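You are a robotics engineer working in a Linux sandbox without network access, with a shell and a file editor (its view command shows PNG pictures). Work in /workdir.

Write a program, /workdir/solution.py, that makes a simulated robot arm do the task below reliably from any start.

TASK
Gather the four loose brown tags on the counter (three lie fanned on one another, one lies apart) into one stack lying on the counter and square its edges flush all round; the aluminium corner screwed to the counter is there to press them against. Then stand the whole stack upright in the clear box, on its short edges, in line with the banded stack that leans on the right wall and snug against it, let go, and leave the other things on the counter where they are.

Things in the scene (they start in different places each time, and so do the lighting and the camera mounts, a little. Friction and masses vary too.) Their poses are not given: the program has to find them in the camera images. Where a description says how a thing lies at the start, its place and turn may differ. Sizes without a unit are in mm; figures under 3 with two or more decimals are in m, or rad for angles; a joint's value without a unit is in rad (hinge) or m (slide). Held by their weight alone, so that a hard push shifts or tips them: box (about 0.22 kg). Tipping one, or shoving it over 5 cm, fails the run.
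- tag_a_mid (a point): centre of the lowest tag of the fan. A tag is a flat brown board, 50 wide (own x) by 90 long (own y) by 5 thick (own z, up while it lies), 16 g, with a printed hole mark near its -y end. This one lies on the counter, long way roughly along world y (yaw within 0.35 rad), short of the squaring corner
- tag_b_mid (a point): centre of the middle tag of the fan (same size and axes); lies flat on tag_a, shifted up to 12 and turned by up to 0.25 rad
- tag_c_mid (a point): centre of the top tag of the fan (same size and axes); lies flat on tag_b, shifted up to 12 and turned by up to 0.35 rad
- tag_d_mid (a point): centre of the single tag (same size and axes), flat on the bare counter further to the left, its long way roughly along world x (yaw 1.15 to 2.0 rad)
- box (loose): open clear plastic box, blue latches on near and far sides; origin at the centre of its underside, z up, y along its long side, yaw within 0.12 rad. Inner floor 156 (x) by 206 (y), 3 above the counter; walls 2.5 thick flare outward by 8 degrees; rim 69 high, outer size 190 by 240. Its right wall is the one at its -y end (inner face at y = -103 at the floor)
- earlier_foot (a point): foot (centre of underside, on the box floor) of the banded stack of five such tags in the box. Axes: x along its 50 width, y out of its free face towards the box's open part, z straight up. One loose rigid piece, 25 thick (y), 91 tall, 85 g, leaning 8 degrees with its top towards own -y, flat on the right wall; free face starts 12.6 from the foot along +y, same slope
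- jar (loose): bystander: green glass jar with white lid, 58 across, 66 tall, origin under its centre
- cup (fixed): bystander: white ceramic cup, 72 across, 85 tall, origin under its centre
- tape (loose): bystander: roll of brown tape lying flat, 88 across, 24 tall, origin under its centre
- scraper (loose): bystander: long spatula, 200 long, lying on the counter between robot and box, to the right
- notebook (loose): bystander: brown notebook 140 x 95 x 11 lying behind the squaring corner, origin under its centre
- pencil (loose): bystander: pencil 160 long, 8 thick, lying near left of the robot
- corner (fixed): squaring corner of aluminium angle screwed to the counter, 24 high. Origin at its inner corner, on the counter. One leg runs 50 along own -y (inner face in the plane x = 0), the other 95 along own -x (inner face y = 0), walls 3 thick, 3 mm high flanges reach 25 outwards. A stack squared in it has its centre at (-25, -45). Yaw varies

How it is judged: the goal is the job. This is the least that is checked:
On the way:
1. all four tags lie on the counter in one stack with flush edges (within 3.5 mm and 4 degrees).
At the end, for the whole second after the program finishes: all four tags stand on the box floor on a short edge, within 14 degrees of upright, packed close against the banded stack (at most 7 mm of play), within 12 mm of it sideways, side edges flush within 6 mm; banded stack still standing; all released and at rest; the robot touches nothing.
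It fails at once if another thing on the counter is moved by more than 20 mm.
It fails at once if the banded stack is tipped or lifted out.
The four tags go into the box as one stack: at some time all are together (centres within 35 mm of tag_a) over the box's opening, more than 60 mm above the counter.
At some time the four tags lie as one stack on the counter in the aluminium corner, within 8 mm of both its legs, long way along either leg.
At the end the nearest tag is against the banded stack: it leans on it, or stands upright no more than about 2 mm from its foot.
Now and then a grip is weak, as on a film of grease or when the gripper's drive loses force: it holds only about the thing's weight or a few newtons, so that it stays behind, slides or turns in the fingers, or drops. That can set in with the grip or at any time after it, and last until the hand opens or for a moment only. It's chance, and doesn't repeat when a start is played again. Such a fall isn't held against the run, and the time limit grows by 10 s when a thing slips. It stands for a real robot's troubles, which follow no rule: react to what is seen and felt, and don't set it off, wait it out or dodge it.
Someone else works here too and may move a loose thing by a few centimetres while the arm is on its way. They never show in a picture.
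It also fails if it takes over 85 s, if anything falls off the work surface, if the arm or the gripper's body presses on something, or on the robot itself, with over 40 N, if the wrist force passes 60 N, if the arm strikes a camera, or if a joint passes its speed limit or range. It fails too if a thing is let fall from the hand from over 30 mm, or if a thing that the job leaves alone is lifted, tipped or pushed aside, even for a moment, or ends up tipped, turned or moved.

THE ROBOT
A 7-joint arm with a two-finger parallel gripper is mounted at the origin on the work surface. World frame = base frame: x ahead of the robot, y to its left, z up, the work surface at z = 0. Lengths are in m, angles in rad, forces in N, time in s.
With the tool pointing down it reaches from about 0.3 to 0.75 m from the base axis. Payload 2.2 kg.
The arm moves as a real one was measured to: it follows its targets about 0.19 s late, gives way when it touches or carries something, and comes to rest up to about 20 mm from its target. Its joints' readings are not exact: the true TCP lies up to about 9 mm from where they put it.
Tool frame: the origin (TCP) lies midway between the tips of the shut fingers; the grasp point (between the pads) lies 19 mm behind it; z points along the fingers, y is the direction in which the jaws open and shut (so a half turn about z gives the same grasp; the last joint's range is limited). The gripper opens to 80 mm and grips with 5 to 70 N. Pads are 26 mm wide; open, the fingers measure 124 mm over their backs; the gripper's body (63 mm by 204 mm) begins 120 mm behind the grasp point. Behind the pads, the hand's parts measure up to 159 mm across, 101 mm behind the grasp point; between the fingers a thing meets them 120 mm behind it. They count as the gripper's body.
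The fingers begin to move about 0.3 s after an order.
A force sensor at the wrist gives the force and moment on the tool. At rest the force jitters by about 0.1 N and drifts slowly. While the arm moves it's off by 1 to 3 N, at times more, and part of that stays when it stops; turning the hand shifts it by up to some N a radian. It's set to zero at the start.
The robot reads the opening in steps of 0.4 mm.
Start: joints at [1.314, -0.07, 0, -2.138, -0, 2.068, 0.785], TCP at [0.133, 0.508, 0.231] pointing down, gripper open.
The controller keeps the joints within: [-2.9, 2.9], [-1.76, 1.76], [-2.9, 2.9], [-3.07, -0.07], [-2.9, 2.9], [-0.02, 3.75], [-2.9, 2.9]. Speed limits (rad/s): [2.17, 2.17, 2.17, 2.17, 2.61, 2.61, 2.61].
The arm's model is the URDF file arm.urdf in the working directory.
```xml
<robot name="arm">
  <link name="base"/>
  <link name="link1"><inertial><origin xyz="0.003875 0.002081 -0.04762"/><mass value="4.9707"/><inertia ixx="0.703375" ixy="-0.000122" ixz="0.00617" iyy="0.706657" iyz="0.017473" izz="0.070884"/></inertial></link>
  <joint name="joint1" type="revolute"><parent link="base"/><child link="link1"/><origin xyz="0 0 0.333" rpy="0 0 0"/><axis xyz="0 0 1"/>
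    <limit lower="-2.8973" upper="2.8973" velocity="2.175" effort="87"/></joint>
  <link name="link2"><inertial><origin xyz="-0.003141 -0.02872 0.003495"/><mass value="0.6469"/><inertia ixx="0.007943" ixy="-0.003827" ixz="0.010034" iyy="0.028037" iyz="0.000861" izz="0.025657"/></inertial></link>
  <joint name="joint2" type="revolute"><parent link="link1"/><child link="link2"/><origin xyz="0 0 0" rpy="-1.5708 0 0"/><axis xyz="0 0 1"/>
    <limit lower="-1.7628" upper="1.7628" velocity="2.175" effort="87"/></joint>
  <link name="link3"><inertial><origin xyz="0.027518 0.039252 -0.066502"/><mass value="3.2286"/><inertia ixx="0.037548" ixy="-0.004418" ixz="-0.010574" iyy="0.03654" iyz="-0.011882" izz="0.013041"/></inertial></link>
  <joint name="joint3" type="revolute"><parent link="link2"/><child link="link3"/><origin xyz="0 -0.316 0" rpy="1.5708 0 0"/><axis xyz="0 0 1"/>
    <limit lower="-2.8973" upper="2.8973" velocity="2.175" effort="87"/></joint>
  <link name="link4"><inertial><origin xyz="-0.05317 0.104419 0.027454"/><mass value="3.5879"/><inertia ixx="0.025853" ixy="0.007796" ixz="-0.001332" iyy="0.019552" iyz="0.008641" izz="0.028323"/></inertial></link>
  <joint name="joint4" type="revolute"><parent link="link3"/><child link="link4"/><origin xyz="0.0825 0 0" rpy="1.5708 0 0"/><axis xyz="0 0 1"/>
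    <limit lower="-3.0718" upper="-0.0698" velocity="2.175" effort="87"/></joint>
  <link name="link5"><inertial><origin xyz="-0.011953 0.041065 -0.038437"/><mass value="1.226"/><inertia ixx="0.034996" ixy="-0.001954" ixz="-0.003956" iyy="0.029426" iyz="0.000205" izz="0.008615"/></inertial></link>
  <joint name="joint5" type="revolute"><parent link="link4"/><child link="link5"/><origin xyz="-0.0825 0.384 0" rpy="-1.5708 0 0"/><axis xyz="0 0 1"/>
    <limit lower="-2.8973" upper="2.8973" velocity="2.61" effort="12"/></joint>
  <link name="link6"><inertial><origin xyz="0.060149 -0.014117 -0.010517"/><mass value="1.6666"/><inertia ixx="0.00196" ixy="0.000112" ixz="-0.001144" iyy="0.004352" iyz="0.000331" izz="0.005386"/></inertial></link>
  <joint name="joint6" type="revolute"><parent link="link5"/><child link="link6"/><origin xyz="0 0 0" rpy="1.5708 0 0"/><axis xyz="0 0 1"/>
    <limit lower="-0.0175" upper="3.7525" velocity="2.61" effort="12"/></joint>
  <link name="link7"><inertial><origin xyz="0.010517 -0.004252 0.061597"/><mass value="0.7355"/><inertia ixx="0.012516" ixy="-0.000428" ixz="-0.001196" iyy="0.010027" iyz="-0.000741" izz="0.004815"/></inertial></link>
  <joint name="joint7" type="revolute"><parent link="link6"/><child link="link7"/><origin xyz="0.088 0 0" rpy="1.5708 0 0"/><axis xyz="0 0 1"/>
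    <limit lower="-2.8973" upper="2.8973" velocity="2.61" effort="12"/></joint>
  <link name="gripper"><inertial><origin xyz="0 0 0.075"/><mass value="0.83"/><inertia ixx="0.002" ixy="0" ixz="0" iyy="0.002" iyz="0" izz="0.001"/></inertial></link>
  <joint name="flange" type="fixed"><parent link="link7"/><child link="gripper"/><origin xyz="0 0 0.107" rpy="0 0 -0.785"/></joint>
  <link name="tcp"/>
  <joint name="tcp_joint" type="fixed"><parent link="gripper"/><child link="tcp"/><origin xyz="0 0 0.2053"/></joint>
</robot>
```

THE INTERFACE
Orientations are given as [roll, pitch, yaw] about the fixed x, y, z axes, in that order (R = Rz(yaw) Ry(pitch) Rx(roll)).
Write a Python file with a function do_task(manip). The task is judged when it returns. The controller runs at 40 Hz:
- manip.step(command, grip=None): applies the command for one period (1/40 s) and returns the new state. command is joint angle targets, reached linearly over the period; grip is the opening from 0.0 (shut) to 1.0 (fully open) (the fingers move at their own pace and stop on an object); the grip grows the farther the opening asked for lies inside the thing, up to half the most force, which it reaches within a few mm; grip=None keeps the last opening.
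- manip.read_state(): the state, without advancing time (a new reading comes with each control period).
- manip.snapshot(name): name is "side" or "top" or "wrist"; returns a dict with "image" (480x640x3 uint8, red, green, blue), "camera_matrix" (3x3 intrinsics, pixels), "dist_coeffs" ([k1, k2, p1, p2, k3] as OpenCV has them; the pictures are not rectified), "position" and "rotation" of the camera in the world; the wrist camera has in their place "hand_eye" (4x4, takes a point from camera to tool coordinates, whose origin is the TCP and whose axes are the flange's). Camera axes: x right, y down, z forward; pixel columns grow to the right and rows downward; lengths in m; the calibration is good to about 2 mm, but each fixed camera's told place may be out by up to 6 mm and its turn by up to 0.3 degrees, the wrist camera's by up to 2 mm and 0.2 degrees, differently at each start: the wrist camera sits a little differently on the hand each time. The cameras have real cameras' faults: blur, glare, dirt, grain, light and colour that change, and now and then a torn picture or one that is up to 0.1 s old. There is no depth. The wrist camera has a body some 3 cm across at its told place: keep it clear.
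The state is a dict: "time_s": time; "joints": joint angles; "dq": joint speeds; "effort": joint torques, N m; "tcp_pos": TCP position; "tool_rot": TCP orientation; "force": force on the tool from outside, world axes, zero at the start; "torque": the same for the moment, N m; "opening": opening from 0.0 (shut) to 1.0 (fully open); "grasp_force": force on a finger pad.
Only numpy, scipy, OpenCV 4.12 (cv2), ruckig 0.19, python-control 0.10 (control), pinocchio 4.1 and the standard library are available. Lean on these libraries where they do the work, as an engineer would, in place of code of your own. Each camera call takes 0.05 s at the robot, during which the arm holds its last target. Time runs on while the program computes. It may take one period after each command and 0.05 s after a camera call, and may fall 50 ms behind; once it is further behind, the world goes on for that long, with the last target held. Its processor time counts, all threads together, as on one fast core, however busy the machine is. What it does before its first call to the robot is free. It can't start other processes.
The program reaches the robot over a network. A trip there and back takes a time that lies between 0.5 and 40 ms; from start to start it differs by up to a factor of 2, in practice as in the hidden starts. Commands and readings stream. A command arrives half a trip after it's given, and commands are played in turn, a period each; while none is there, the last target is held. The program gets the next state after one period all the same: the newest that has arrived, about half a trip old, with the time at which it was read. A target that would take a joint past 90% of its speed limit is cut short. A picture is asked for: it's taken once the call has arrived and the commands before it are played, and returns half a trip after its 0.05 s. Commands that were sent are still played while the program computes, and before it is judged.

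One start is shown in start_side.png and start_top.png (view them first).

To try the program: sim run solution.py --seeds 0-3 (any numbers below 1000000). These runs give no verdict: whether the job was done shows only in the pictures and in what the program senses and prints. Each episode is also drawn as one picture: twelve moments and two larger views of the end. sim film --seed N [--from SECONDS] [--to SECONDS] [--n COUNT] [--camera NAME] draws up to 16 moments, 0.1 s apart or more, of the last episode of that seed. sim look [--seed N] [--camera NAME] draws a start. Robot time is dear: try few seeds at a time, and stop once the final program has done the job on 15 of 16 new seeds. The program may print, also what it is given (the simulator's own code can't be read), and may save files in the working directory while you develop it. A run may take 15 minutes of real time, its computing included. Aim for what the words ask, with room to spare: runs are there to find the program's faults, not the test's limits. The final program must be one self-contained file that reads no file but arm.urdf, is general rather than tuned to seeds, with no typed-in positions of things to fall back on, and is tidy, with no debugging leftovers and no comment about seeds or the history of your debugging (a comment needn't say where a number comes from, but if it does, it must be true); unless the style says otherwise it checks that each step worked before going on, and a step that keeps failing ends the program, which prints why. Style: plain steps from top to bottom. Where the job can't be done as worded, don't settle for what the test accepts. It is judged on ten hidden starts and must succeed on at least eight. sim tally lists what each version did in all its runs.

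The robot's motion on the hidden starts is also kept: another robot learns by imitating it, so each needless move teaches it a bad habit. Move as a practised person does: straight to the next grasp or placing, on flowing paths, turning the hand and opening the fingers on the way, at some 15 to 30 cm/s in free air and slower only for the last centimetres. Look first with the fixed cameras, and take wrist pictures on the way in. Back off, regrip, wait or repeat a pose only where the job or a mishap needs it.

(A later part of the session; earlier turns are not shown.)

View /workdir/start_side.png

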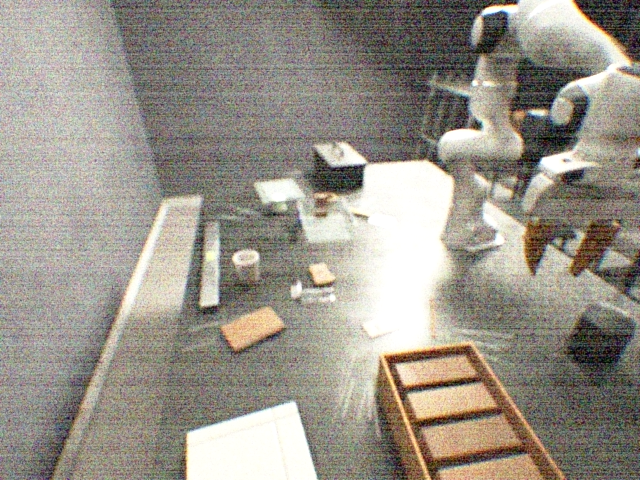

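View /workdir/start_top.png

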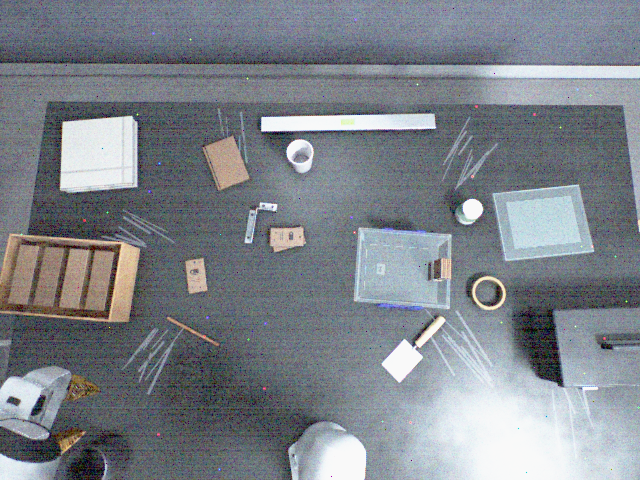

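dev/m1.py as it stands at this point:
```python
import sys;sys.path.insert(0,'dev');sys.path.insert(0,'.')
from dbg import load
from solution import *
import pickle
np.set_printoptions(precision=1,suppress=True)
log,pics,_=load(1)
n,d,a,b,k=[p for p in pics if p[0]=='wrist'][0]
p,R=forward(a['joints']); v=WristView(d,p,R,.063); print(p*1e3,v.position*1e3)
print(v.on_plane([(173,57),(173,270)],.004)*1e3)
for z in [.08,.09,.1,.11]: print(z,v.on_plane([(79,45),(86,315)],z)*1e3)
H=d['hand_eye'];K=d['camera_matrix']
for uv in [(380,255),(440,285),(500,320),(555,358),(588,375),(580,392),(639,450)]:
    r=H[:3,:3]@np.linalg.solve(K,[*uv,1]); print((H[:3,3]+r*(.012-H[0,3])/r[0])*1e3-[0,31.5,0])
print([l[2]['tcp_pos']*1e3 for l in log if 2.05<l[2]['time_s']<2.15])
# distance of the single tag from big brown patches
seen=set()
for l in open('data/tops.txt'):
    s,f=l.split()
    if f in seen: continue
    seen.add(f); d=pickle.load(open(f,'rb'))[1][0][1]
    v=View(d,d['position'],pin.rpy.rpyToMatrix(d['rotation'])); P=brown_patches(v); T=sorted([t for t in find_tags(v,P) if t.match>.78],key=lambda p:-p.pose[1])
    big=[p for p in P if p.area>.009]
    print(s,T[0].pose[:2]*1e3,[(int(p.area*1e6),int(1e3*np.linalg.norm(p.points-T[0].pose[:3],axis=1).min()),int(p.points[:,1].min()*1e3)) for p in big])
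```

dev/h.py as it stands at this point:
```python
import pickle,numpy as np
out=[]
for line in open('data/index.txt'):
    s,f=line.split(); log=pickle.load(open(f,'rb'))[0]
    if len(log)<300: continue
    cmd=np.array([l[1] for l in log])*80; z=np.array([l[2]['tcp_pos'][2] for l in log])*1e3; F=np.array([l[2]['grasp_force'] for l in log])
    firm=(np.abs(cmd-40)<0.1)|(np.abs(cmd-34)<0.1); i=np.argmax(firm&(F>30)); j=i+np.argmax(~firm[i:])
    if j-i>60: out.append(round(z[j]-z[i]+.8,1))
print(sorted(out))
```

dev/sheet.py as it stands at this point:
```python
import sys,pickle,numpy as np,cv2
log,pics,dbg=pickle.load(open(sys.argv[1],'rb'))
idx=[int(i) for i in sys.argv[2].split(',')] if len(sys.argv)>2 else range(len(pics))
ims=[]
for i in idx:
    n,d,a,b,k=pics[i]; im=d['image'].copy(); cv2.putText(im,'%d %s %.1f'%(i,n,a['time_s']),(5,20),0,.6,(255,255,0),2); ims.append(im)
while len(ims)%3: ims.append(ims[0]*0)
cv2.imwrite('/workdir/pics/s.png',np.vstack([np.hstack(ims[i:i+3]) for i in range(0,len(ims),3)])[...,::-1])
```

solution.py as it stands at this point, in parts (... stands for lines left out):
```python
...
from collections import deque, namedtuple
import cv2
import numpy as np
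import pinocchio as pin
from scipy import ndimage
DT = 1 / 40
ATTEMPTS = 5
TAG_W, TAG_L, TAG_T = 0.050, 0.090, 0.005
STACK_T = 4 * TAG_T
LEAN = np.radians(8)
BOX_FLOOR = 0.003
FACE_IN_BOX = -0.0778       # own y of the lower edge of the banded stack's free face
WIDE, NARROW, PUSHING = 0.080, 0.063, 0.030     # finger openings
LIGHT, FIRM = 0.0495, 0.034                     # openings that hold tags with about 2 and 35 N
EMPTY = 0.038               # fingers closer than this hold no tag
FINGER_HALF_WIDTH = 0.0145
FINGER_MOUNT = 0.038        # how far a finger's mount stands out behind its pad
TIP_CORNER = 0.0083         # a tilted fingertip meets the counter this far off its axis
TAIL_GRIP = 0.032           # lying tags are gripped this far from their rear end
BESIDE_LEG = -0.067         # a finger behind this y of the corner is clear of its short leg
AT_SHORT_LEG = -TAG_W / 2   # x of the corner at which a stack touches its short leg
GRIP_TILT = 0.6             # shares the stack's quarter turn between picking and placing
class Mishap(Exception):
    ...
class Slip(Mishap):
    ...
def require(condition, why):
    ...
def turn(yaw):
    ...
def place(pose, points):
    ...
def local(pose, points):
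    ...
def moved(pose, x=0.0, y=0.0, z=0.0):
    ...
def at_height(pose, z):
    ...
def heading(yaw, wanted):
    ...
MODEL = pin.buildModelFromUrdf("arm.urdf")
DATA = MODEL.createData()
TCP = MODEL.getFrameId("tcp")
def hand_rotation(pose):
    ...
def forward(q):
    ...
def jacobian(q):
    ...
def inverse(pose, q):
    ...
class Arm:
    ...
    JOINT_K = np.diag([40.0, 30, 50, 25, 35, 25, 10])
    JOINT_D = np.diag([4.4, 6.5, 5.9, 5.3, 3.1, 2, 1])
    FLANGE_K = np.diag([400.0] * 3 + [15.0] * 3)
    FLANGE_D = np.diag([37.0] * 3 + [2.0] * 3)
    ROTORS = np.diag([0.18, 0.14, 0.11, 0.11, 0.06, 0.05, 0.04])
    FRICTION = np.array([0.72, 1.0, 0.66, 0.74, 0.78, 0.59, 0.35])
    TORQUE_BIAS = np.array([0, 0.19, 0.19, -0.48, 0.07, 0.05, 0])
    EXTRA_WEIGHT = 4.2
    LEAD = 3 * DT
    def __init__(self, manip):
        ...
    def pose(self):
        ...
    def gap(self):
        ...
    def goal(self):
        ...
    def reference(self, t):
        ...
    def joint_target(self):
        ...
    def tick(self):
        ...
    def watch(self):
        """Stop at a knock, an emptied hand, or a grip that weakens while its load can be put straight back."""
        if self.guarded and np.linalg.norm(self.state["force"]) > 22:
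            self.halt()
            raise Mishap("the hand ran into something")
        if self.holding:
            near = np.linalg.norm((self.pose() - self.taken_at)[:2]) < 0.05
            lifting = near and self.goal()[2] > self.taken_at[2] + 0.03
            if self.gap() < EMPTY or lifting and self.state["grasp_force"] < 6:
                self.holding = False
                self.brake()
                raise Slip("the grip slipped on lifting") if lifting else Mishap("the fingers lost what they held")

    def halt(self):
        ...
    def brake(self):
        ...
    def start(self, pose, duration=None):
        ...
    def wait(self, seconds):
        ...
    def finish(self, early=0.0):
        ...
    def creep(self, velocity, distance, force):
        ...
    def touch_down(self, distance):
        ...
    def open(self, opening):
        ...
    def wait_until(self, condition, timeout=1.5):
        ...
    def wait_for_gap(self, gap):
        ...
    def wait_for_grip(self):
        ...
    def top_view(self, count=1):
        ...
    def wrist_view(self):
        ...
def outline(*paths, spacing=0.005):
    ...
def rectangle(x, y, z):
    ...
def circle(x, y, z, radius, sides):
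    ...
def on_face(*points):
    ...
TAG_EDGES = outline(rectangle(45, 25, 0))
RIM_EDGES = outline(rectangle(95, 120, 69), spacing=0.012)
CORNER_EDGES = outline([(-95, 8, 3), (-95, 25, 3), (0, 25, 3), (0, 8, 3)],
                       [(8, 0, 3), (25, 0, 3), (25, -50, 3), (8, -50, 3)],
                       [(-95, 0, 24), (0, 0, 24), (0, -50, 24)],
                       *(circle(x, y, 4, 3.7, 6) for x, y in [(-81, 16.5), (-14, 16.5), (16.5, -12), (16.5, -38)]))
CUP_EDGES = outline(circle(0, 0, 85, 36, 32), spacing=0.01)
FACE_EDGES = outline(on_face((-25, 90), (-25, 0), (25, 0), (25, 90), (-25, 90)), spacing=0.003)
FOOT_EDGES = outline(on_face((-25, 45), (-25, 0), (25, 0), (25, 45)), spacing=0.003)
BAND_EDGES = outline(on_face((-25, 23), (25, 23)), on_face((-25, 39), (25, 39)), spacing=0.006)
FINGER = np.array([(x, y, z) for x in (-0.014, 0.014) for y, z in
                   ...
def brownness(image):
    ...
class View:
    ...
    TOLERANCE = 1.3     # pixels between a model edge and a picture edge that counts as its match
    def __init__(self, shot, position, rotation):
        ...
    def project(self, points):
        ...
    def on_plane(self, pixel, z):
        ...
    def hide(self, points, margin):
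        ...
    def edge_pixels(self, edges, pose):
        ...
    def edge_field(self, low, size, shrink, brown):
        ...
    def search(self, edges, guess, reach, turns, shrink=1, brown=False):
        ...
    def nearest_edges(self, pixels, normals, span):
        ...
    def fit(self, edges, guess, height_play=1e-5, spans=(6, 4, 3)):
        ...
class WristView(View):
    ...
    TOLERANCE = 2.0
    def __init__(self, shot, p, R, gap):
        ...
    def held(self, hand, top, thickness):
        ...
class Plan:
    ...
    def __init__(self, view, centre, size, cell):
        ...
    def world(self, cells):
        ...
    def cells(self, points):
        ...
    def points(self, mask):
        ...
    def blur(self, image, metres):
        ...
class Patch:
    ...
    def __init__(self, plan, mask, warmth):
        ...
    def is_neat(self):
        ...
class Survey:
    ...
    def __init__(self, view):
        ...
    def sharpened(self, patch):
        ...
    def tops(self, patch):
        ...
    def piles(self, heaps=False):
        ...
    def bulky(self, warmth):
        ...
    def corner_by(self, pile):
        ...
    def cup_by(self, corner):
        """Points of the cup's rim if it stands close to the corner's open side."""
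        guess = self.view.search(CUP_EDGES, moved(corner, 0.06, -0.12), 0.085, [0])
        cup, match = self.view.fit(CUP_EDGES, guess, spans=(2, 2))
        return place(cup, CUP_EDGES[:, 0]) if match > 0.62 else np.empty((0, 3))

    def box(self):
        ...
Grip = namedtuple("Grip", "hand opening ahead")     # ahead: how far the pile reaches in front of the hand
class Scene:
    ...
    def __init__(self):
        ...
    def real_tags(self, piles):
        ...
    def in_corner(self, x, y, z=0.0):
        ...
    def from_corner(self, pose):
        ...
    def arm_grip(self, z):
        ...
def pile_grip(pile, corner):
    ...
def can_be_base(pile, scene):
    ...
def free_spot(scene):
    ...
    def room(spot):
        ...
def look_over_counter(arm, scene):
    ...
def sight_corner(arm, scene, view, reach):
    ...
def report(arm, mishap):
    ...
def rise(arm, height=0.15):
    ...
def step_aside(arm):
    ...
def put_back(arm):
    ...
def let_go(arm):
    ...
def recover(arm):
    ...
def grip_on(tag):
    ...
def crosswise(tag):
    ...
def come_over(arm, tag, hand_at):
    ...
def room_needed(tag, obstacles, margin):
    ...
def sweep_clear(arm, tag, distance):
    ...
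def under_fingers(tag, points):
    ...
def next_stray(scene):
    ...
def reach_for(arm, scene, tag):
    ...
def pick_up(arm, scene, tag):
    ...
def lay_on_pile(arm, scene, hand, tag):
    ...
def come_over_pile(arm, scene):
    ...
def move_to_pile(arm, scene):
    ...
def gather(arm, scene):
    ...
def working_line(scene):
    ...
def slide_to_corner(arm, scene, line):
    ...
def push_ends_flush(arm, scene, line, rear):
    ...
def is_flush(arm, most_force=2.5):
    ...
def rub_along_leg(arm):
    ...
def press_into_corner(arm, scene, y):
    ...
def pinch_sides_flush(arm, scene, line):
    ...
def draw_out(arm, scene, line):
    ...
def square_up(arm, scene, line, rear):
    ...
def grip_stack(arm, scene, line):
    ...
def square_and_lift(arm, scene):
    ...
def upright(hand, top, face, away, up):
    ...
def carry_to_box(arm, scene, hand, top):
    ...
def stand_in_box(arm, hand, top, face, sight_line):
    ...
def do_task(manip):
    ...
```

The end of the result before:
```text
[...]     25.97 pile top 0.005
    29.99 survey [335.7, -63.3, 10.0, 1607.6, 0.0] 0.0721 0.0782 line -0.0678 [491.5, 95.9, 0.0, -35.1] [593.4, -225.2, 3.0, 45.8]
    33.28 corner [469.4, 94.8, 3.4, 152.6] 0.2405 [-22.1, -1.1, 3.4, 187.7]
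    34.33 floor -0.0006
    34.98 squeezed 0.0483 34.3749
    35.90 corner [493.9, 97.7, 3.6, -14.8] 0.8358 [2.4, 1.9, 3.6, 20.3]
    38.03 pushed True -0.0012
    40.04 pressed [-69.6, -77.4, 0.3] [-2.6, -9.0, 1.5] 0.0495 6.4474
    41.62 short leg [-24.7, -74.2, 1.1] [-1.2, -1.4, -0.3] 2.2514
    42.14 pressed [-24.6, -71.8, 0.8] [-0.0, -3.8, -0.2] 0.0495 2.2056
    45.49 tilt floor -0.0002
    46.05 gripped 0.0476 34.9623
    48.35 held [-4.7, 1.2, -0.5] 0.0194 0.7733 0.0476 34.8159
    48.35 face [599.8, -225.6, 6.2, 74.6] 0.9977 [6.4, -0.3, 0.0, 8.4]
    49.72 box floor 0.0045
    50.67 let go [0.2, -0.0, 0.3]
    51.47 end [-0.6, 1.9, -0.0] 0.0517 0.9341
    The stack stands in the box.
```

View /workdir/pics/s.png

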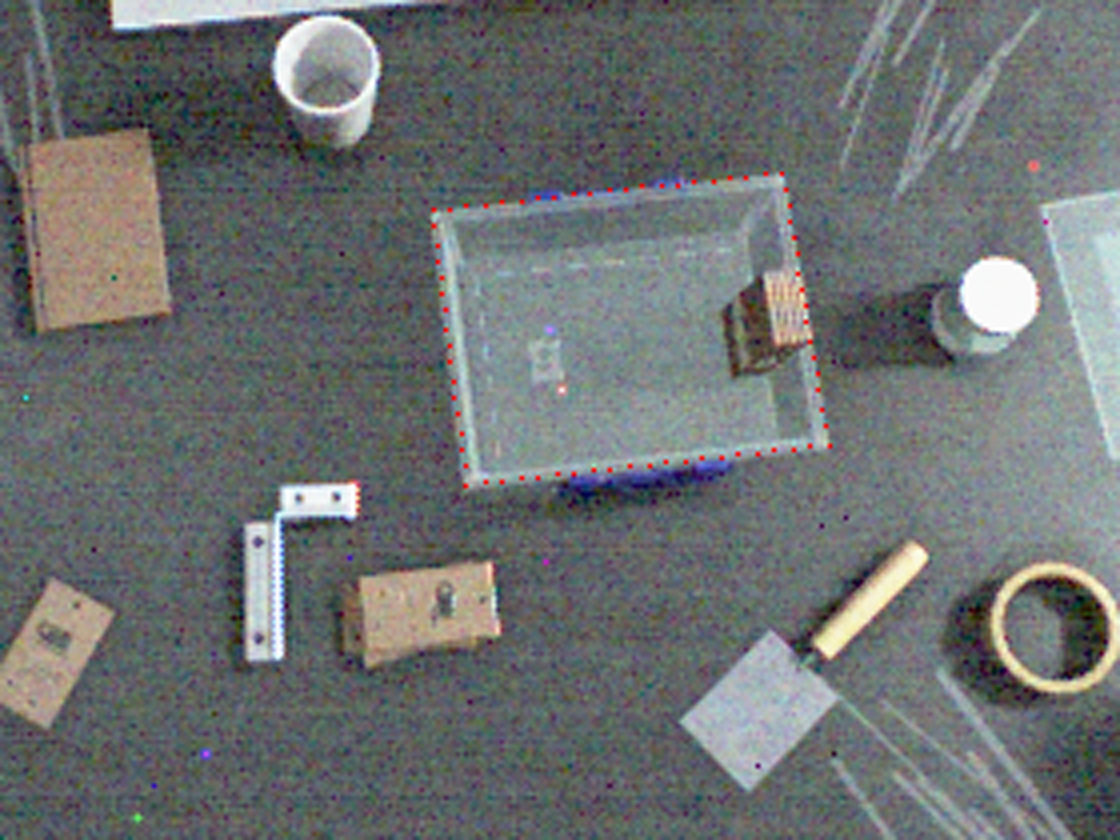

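```bash
cd /workdir && cat > dev/tcup.py <<'EOF'
import sys,pickle;sys.path.insert(0,'dev')
exec(open('solution.py').read())
def V(shot): return View(shot, shot["position"], pin.rpy.rpyToMatrix(np.array(shot["rotation"])))
class FA:
    def top_view(s,n=1): return s.v
a=FA(); rows=[];seen=set()
for l in list(open('data/tops.txt'))+list(open('data/index.txt')):
    s,f=l.split()
    if s in seen: continue
    seen.add(s); a.v=v=V(pickle.load(open(f,'rb'))[1][0][1]); sc=Scene(); look_over_counter(a,sc)
    g=v.search(CUP_EDGES, moved(sc.corner, 0.06, -0.12), 0.085, [0]); cup,m=v.fit(CUP_EDGES,g,spans=(2,2))
    ring=outline(circle(0,0,85,33,32),spacing=.01)[:,0]
    u=v.project(place(cup,ring)).round().astype(int); c=v.image[u[:,1],u[:,0]].mean(1)
    ground=np.median(Survey(v).plan.image)
    im=v.image.copy()
    for p in v.project(place(cup,CUP_EDGES[::2,0])): cv2.circle(im,(int(p[0]),int(p[1])),0,(255,0,0),-1)
    q=v.project(sc.corner[:3]).astype(int); im=im[q[1]-90:q[1]+50,q[0]-30:q[0]+130].copy(); cv2.putText(im,'%s %.2f %d'%(s,m,np.percentile(c,25)),(2,134),0,.45,(255,255,0),1)
    rows.append((m,s,np.percentile(c,25),ground,local(sc.corner,cup[:3])[:2]*1e3,working_line(sc),sc.pile is not None,im))
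rows.sort(key=lambda r:-r[0])
for r in rows:
    if r[0]>.5: print('%.2f'%r[0],r[1],'rim',int(r[2]),'ground',int(r[3]),r[4].round(),'line %.0f'%(r[5]*1e3),r[6])
ims=[r[-1] for r in rows]
while len(ims)%11: ims.append(ims[0]*0)
cv2.imwrite('pics/s.png',np.vstack([np.hstack(ims[i:i+11]) for i in range(0,len(ims),11)])[...,::-1])
EOF
python3 dev/tcup.py
```

View /workdir/pics/s.png

```text
1.00 6 rim 240 ground 104 [  78. -131.] line -33 True
1.00 28 rim 194 ground 88 [100. -44.] line -25 True
1.00 111 rim 219 ground 85 [ 104. -130.] line -25 True
1.00 107 rim 239 ground 104 [  71. -133.] line -39 True
1.00 32 rim 217 ground 88 [  88. -128.] line -25 True
0.97 102 rim 246 ground 115 [  77. -112.] line -33 True
0.97 105 rim 246 ground 130 [ 161. -131.] line -25 True
0.94 33 rim 235 ground 100 [ 137. -171.] line -25 True
0.94 48 rim 227 ground 98 [  85. -115.] line -25 True
0.94 23 rim 241 ground 101 [114. -36.] line -25 True
0.94 20 rim 243 ground 107 [  89. -143.] line -25 True
0.90 10 rim 243 ground 106 [  60. -165.] line -49 True
0.90 25 rim 241 ground 105 [  52. -139.] line -59 True
0.87 29 rim 237 ground 100 [ 153. -151.] line -25 True
0.87 101 rim 238 ground 100 [ 118. -204.] line -25 True
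0.87 106 rim 228 ground 89 [ 88. -81.] line -25 True
0.87 53 rim 241 ground 104 [ 118. -105.] line -25 True
0.84 38 rim 232 ground 107 [  91. -101.] line -25 True
0.81 17 rim 249 ground 148 [  47. -127.] line -64 True
0.81 18 rim 249 ground 148 [  47. -127.] line -64 True
0.78 16 rim 248 ground 131 [ 152. -117.] line -25 True
0.78 5 rim 247 ground 133 [  94. -142.] line -25 True
0.76 13 rim 104 ground 107 [ 148. -199.] line -25 True
0.75 42 rim 223 ground 99 [148. -81.] line -25 True
0.72 202 rim 89 ground 96 [-22. -38.] line -68 False
0.70 45 rim 209 ground 137 [ 159. -190.] line -25 True
0.68 47 rim 91 ground 85 [-25. -45.] line -68 False
0.66 9 rim 143 ground 153 [-27. -46.] line -68 False
0.66 14 rim 130 ground 122 [ 147. -187.] line -25 True
0.61 31 rim 99 ground 106 [ -21. -103.] line -25 True
0.61 109 rim 127 ground 137 [-23. -46.] line -25 True
0.60 7 rim 109 ground 95 [-31. -51.] line -25 True
0.59 12 rim 112 ground 123 [-27. -44.] line -25 True
0.58 15 rim 93 ground 112 [ 152. -132.] line -25 True
0.57 27 rim 76 ground 96 [-23. -50.] line -25 True
0.57 36 rim 97 ground 112 [ 152. -128.] line -25 True
0.56 8 rim 52 ground 84 [ 148. -152.] line -25 True
0.56 37 rim 117 ground 126 [-25. -49.] line -25 True
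0.55 57 rim 116 ground 112 [ 146. -112.] line -25 True
0.54 56 rim 117 ground 160 [ 143. -142.] line -25 True
0.54 55 rim 98 ground 98 [-25. -42.] line -25 True
0.53 26 rim 145 ground 97 [  26. -180.] line -68 True
0.53 39 rim 90 ground 111 [ 151. -127.] line -25 True
0.51 58 rim 109 ground 124 [-31. -48.] line -25 True
0.51 52 rim 101 ground 100 [-26. -47.] line -25 True
0.51 21 rim 116 ground 118 [-25. -38.] line -25 True
0.50 30 rim 107 ground 114 [ -11. -104.] line -25 True
0.50 35 rim 105 ground 106 [-25. -41.] line -25 True
```

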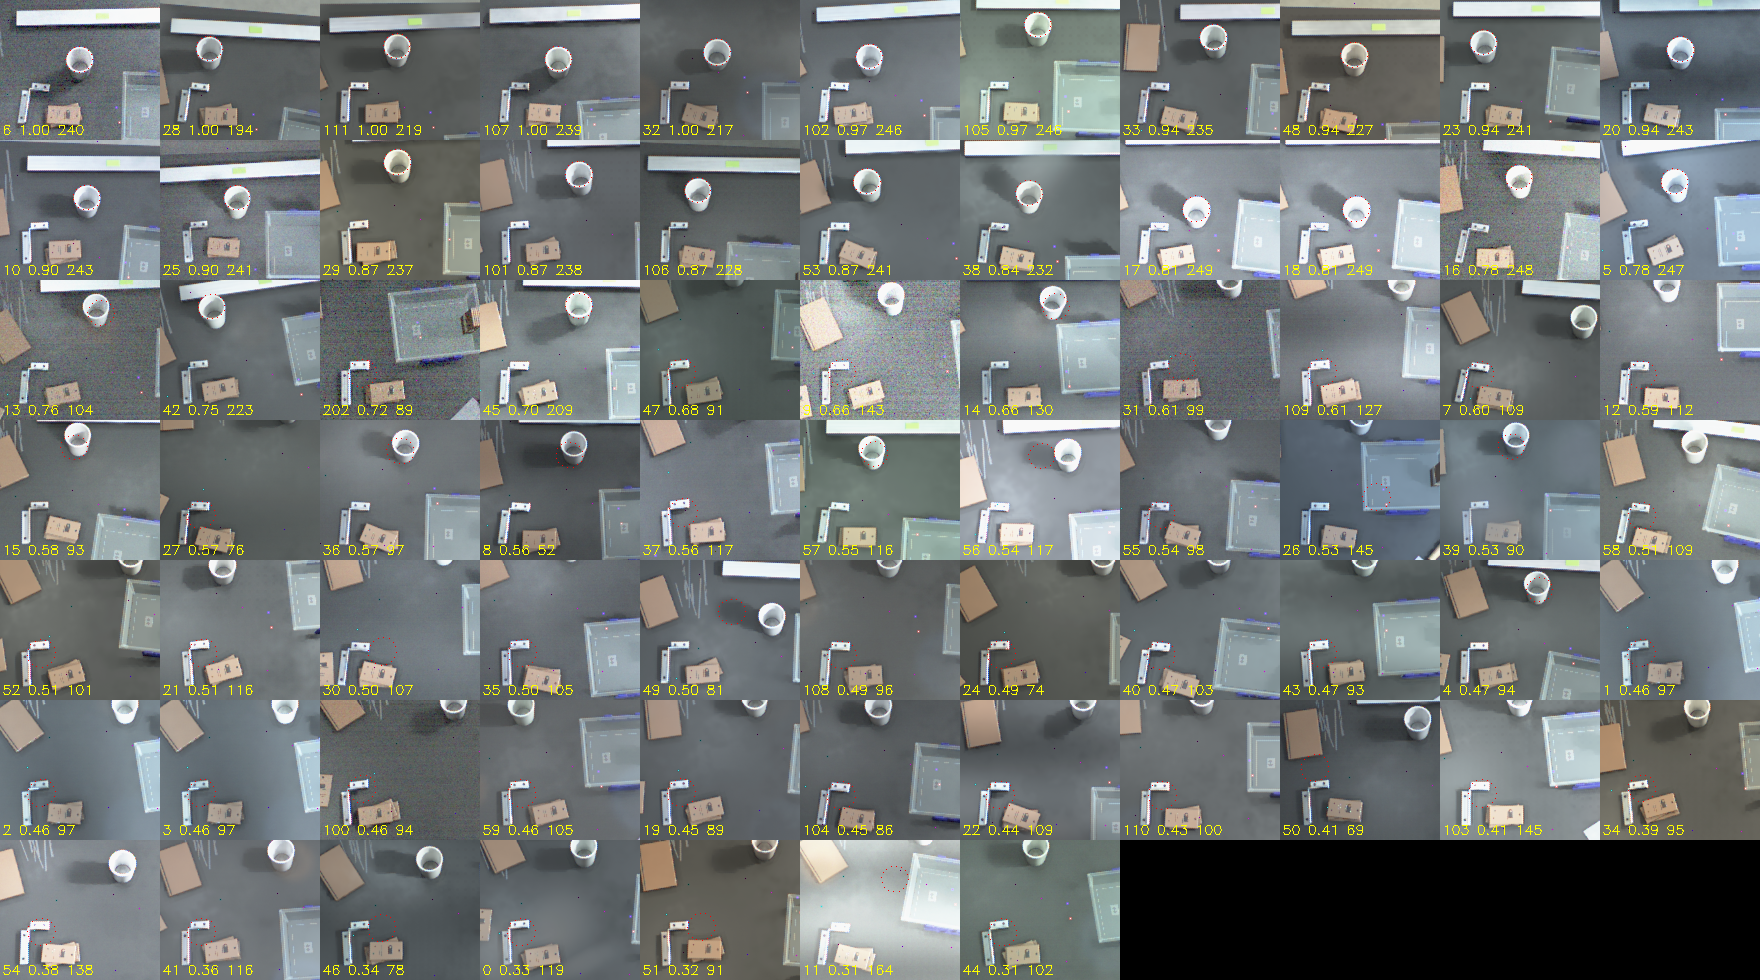

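```bash
cd /workdir && cat > dev/ends.py <<'EOF'
import sys,glob,os,cv2,numpy as np
ims=[]
for s in sys.argv[1].split(','):
    im=cv2.imread(max(glob.glob('pics/film_*_%s.png'%s),key=os.path.getmtime))
    a=cv2.resize(im[675+80:675+330,190:410],None,fx=1.5,fy=1.5,interpolation=cv2.INTER_CUBIC); b=cv2.resize(im[675:,600:],(500,375),interpolation=cv2.INTER_AREA)
    o=np.hstack([a,b]); cv2.putText(o,s,(5,25),0,.8,(0,255,255),2); ims.append(o)
if len(ims)%2: ims.append(ims[0]*0)
cv2.imwrite('pics/s.png',np.vstack([np.hstack(ims[i:i+2]) for i in range(0,len(ims),2)]))
EOF
python3 dev/ends.py 200,201,202,203,204,205,206,207
```

View /workdir/pics/s.png

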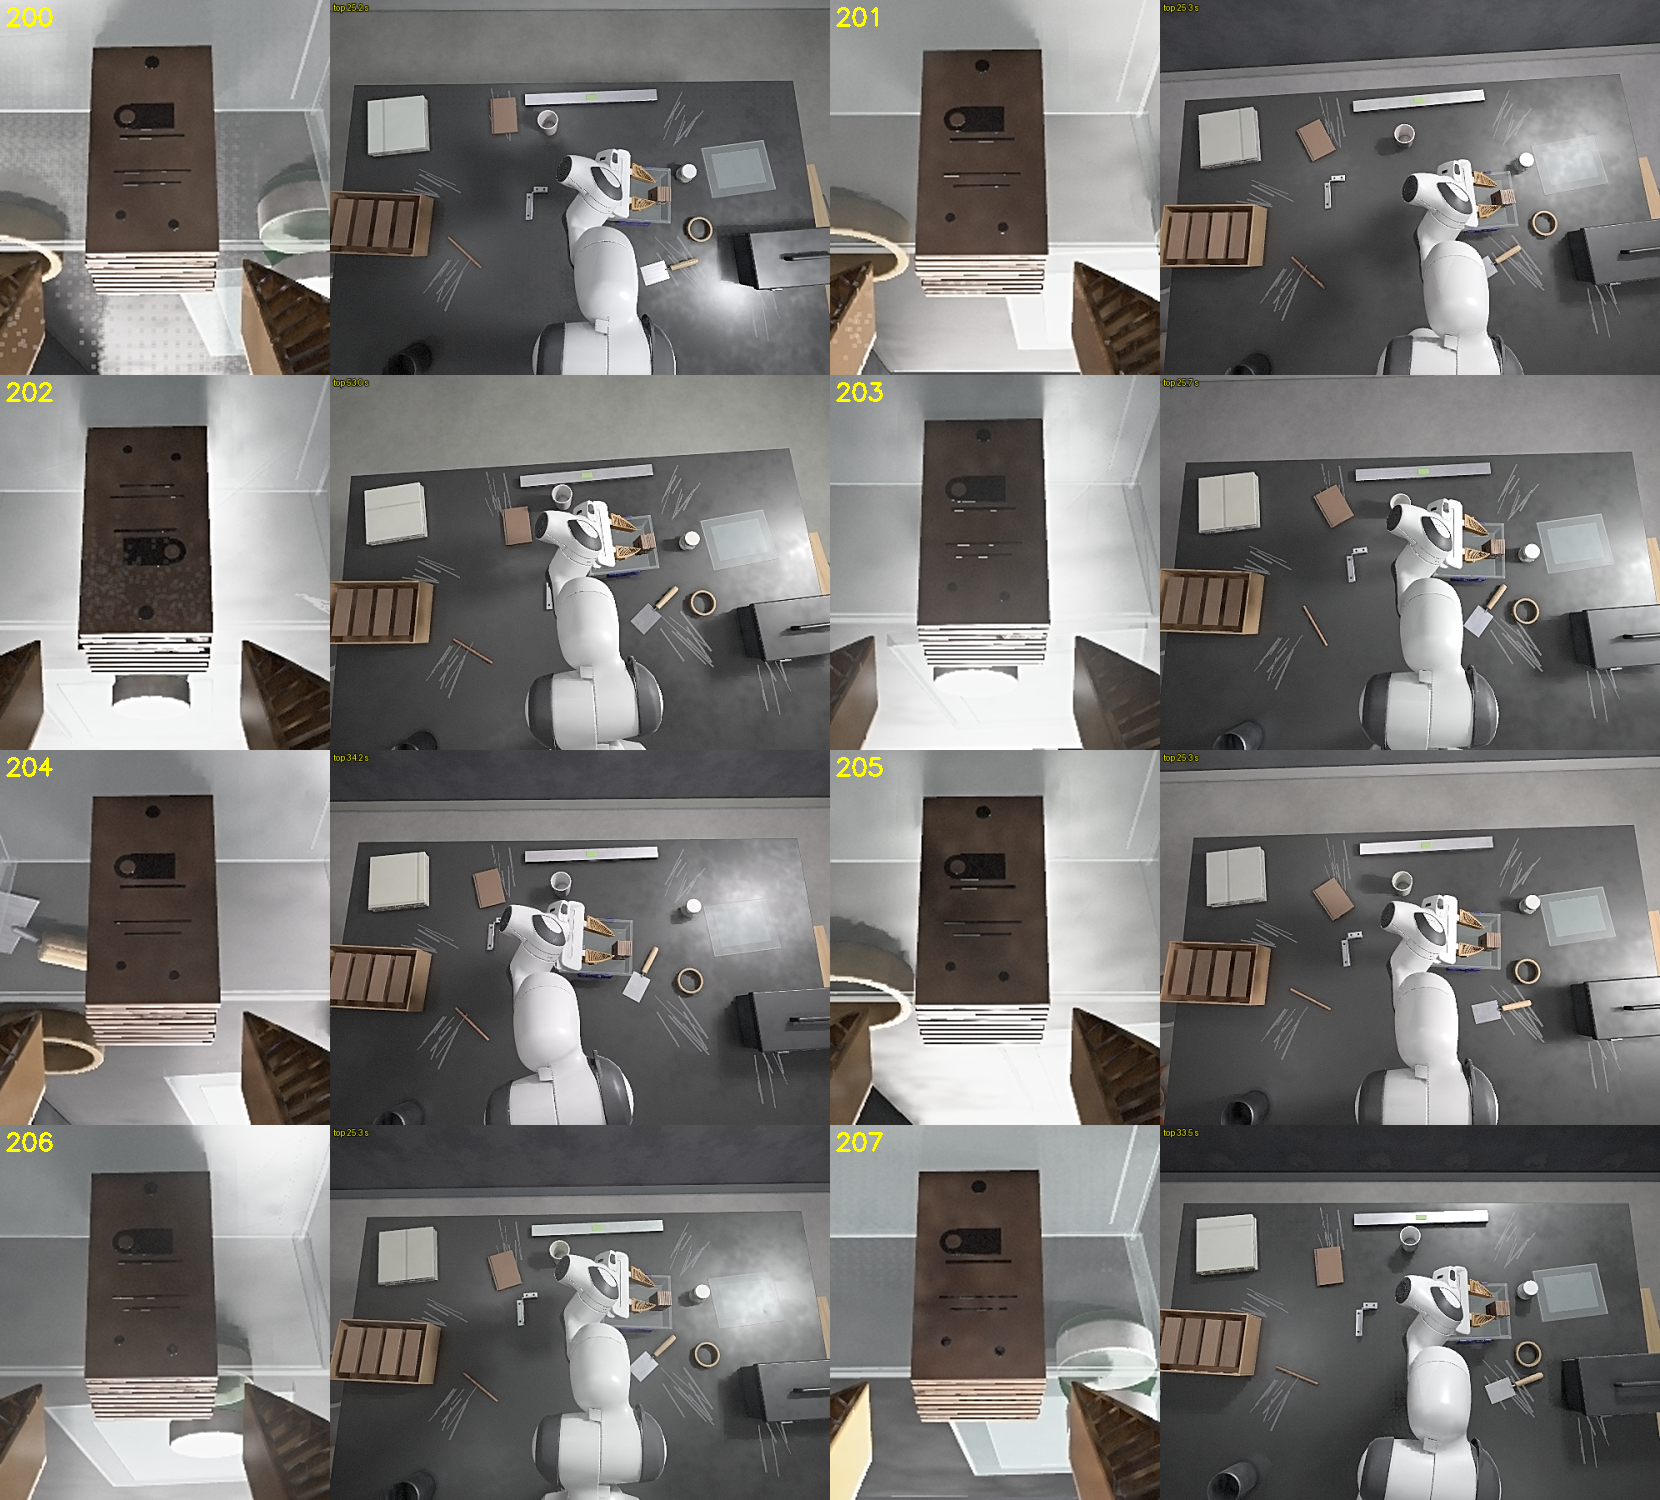

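```bash
cd /workdir && python3 - <<'EOF'
exec(open('/workdir/dev/ed.py').read())
rep('''"""Points of the cup's rim if it stands close to the corner's open side."""''','''"""Points of the cup's rim, a white ring, if it stands close to the corner's open side."""''')
rep('''        return place(cup, CUP_EDGES[:, 0]) if match > 0.62 else np.empty((0, 3))
''','''        ring = self.view.project(place(cup, CUP_EDGES[:, 0] * (0.92, 0.92, 1))).astype(np.float32)
        shades = cv2.remap(self.view.image, ring[None], None, cv2.INTER_NEAREST).mean(2)
        white = np.percentile(shades, 25) > 1.3 * np.median(self.plan.image)
        return place(cup, CUP_EDGES[:, 0]) if match > 0.62 and white else np.empty((0, 3))
''')
rep('''np.linalg.norm(self.state["force"]) > 22:''','''np.linalg.norm(self.state["force"]) > 26:''')
save()
EOF
grep -v '#D$' dev/main.py > solution.py; python3 -m pyflakes solution.py; python3 dev/tcup.py | awk '$0 !~ /line -25 True/'; sim run solution.py --seeds 202,300-307 | grep -vE "drawn|printed" | sed 's/  peaks (forces smoothed over 0.04 s; joint_speed as a share of its limit)//'; python3 dev/ends.py 202,300,301,302,303,304,305,306,307
```

View /workdir/pics/s.png

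```text
1.00 6 rim 240 ground 104 [  78. -131.] line -33 True
1.00 107 rim 239 ground 104 [  71. -133.] line -39 True
0.97 102 rim 246 ground 115 [  77. -112.] line -33 True
0.90 10 rim 243 ground 106 [  60. -165.] line -49 True
0.90 25 rim 241 ground 105 [  52. -139.] line -59 True
0.81 17 rim 249 ground 148 [  47. -127.] line -64 True
0.81 18 rim 249 ground 148 [  47. -127.] line -64 True
0.72 202 rim 89 ground 96 [-22. -38.] line -66 True
0.53 26 rim 145 ground 97 [  26. -180.] line -68 True
seed 202: ran (32.77 s)
: {'wrist_N': 7.23, 'joint_speed': 0.82}
    At 3.9 s: the grip slipped on lifting.
    The stack stands in the box.
seed 300: ran (26.55 s)
: {'wrist_N': 5.92, 'joint_speed': 0.81}; upsets: ['tag_d was moved 15 mm at 1.6 s']
    The stack stands in the box.
seed 301: ran (25.96 s)
: {'wrist_N': 8.63, 'joint_speed': 0.81}; upsets: ['tag_d was moved 23 mm at 1.6 s']
    The stack stands in the box.
seed 302: ran (29.23 s)
: {'wrist_N': 7.59, 'joint_speed': 0.63}; upsets: ['tag_d was moved 35 mm at 1.2 s']
    The stack stands in the box.
seed 303: ran (35.4 s)
: {'wrist_N': 11.08, 'joint_speed': 0.8}
    At 18.5 s: the grip slipped on lifting.
    The stack stands in the box.
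seed 304: ran (23.07 s)
: {'wrist_N': 5.71, 'joint_speed': 0.8}
    The stack stands in the box.
seed 305: ran (25.54 s)
: {'wrist_N': 7.23, 'joint_speed': 0.69}; upsets: ['tag_d was moved 32 mm at 1.1 s']
    The stack stands in the box.
seed 306: ran (26.35 s)
: {'wrist_N': 6.48, 'joint_speed': 0.82}; upsets: ['tag_d was moved 31 mm at 1.0 s']
    The stack stands in the box.
seed 307: ran (25.36 s)
: {'wrist_N': 7.76, 'joint_speed': 0.64}
    The stack stands in the box.
9 run
```

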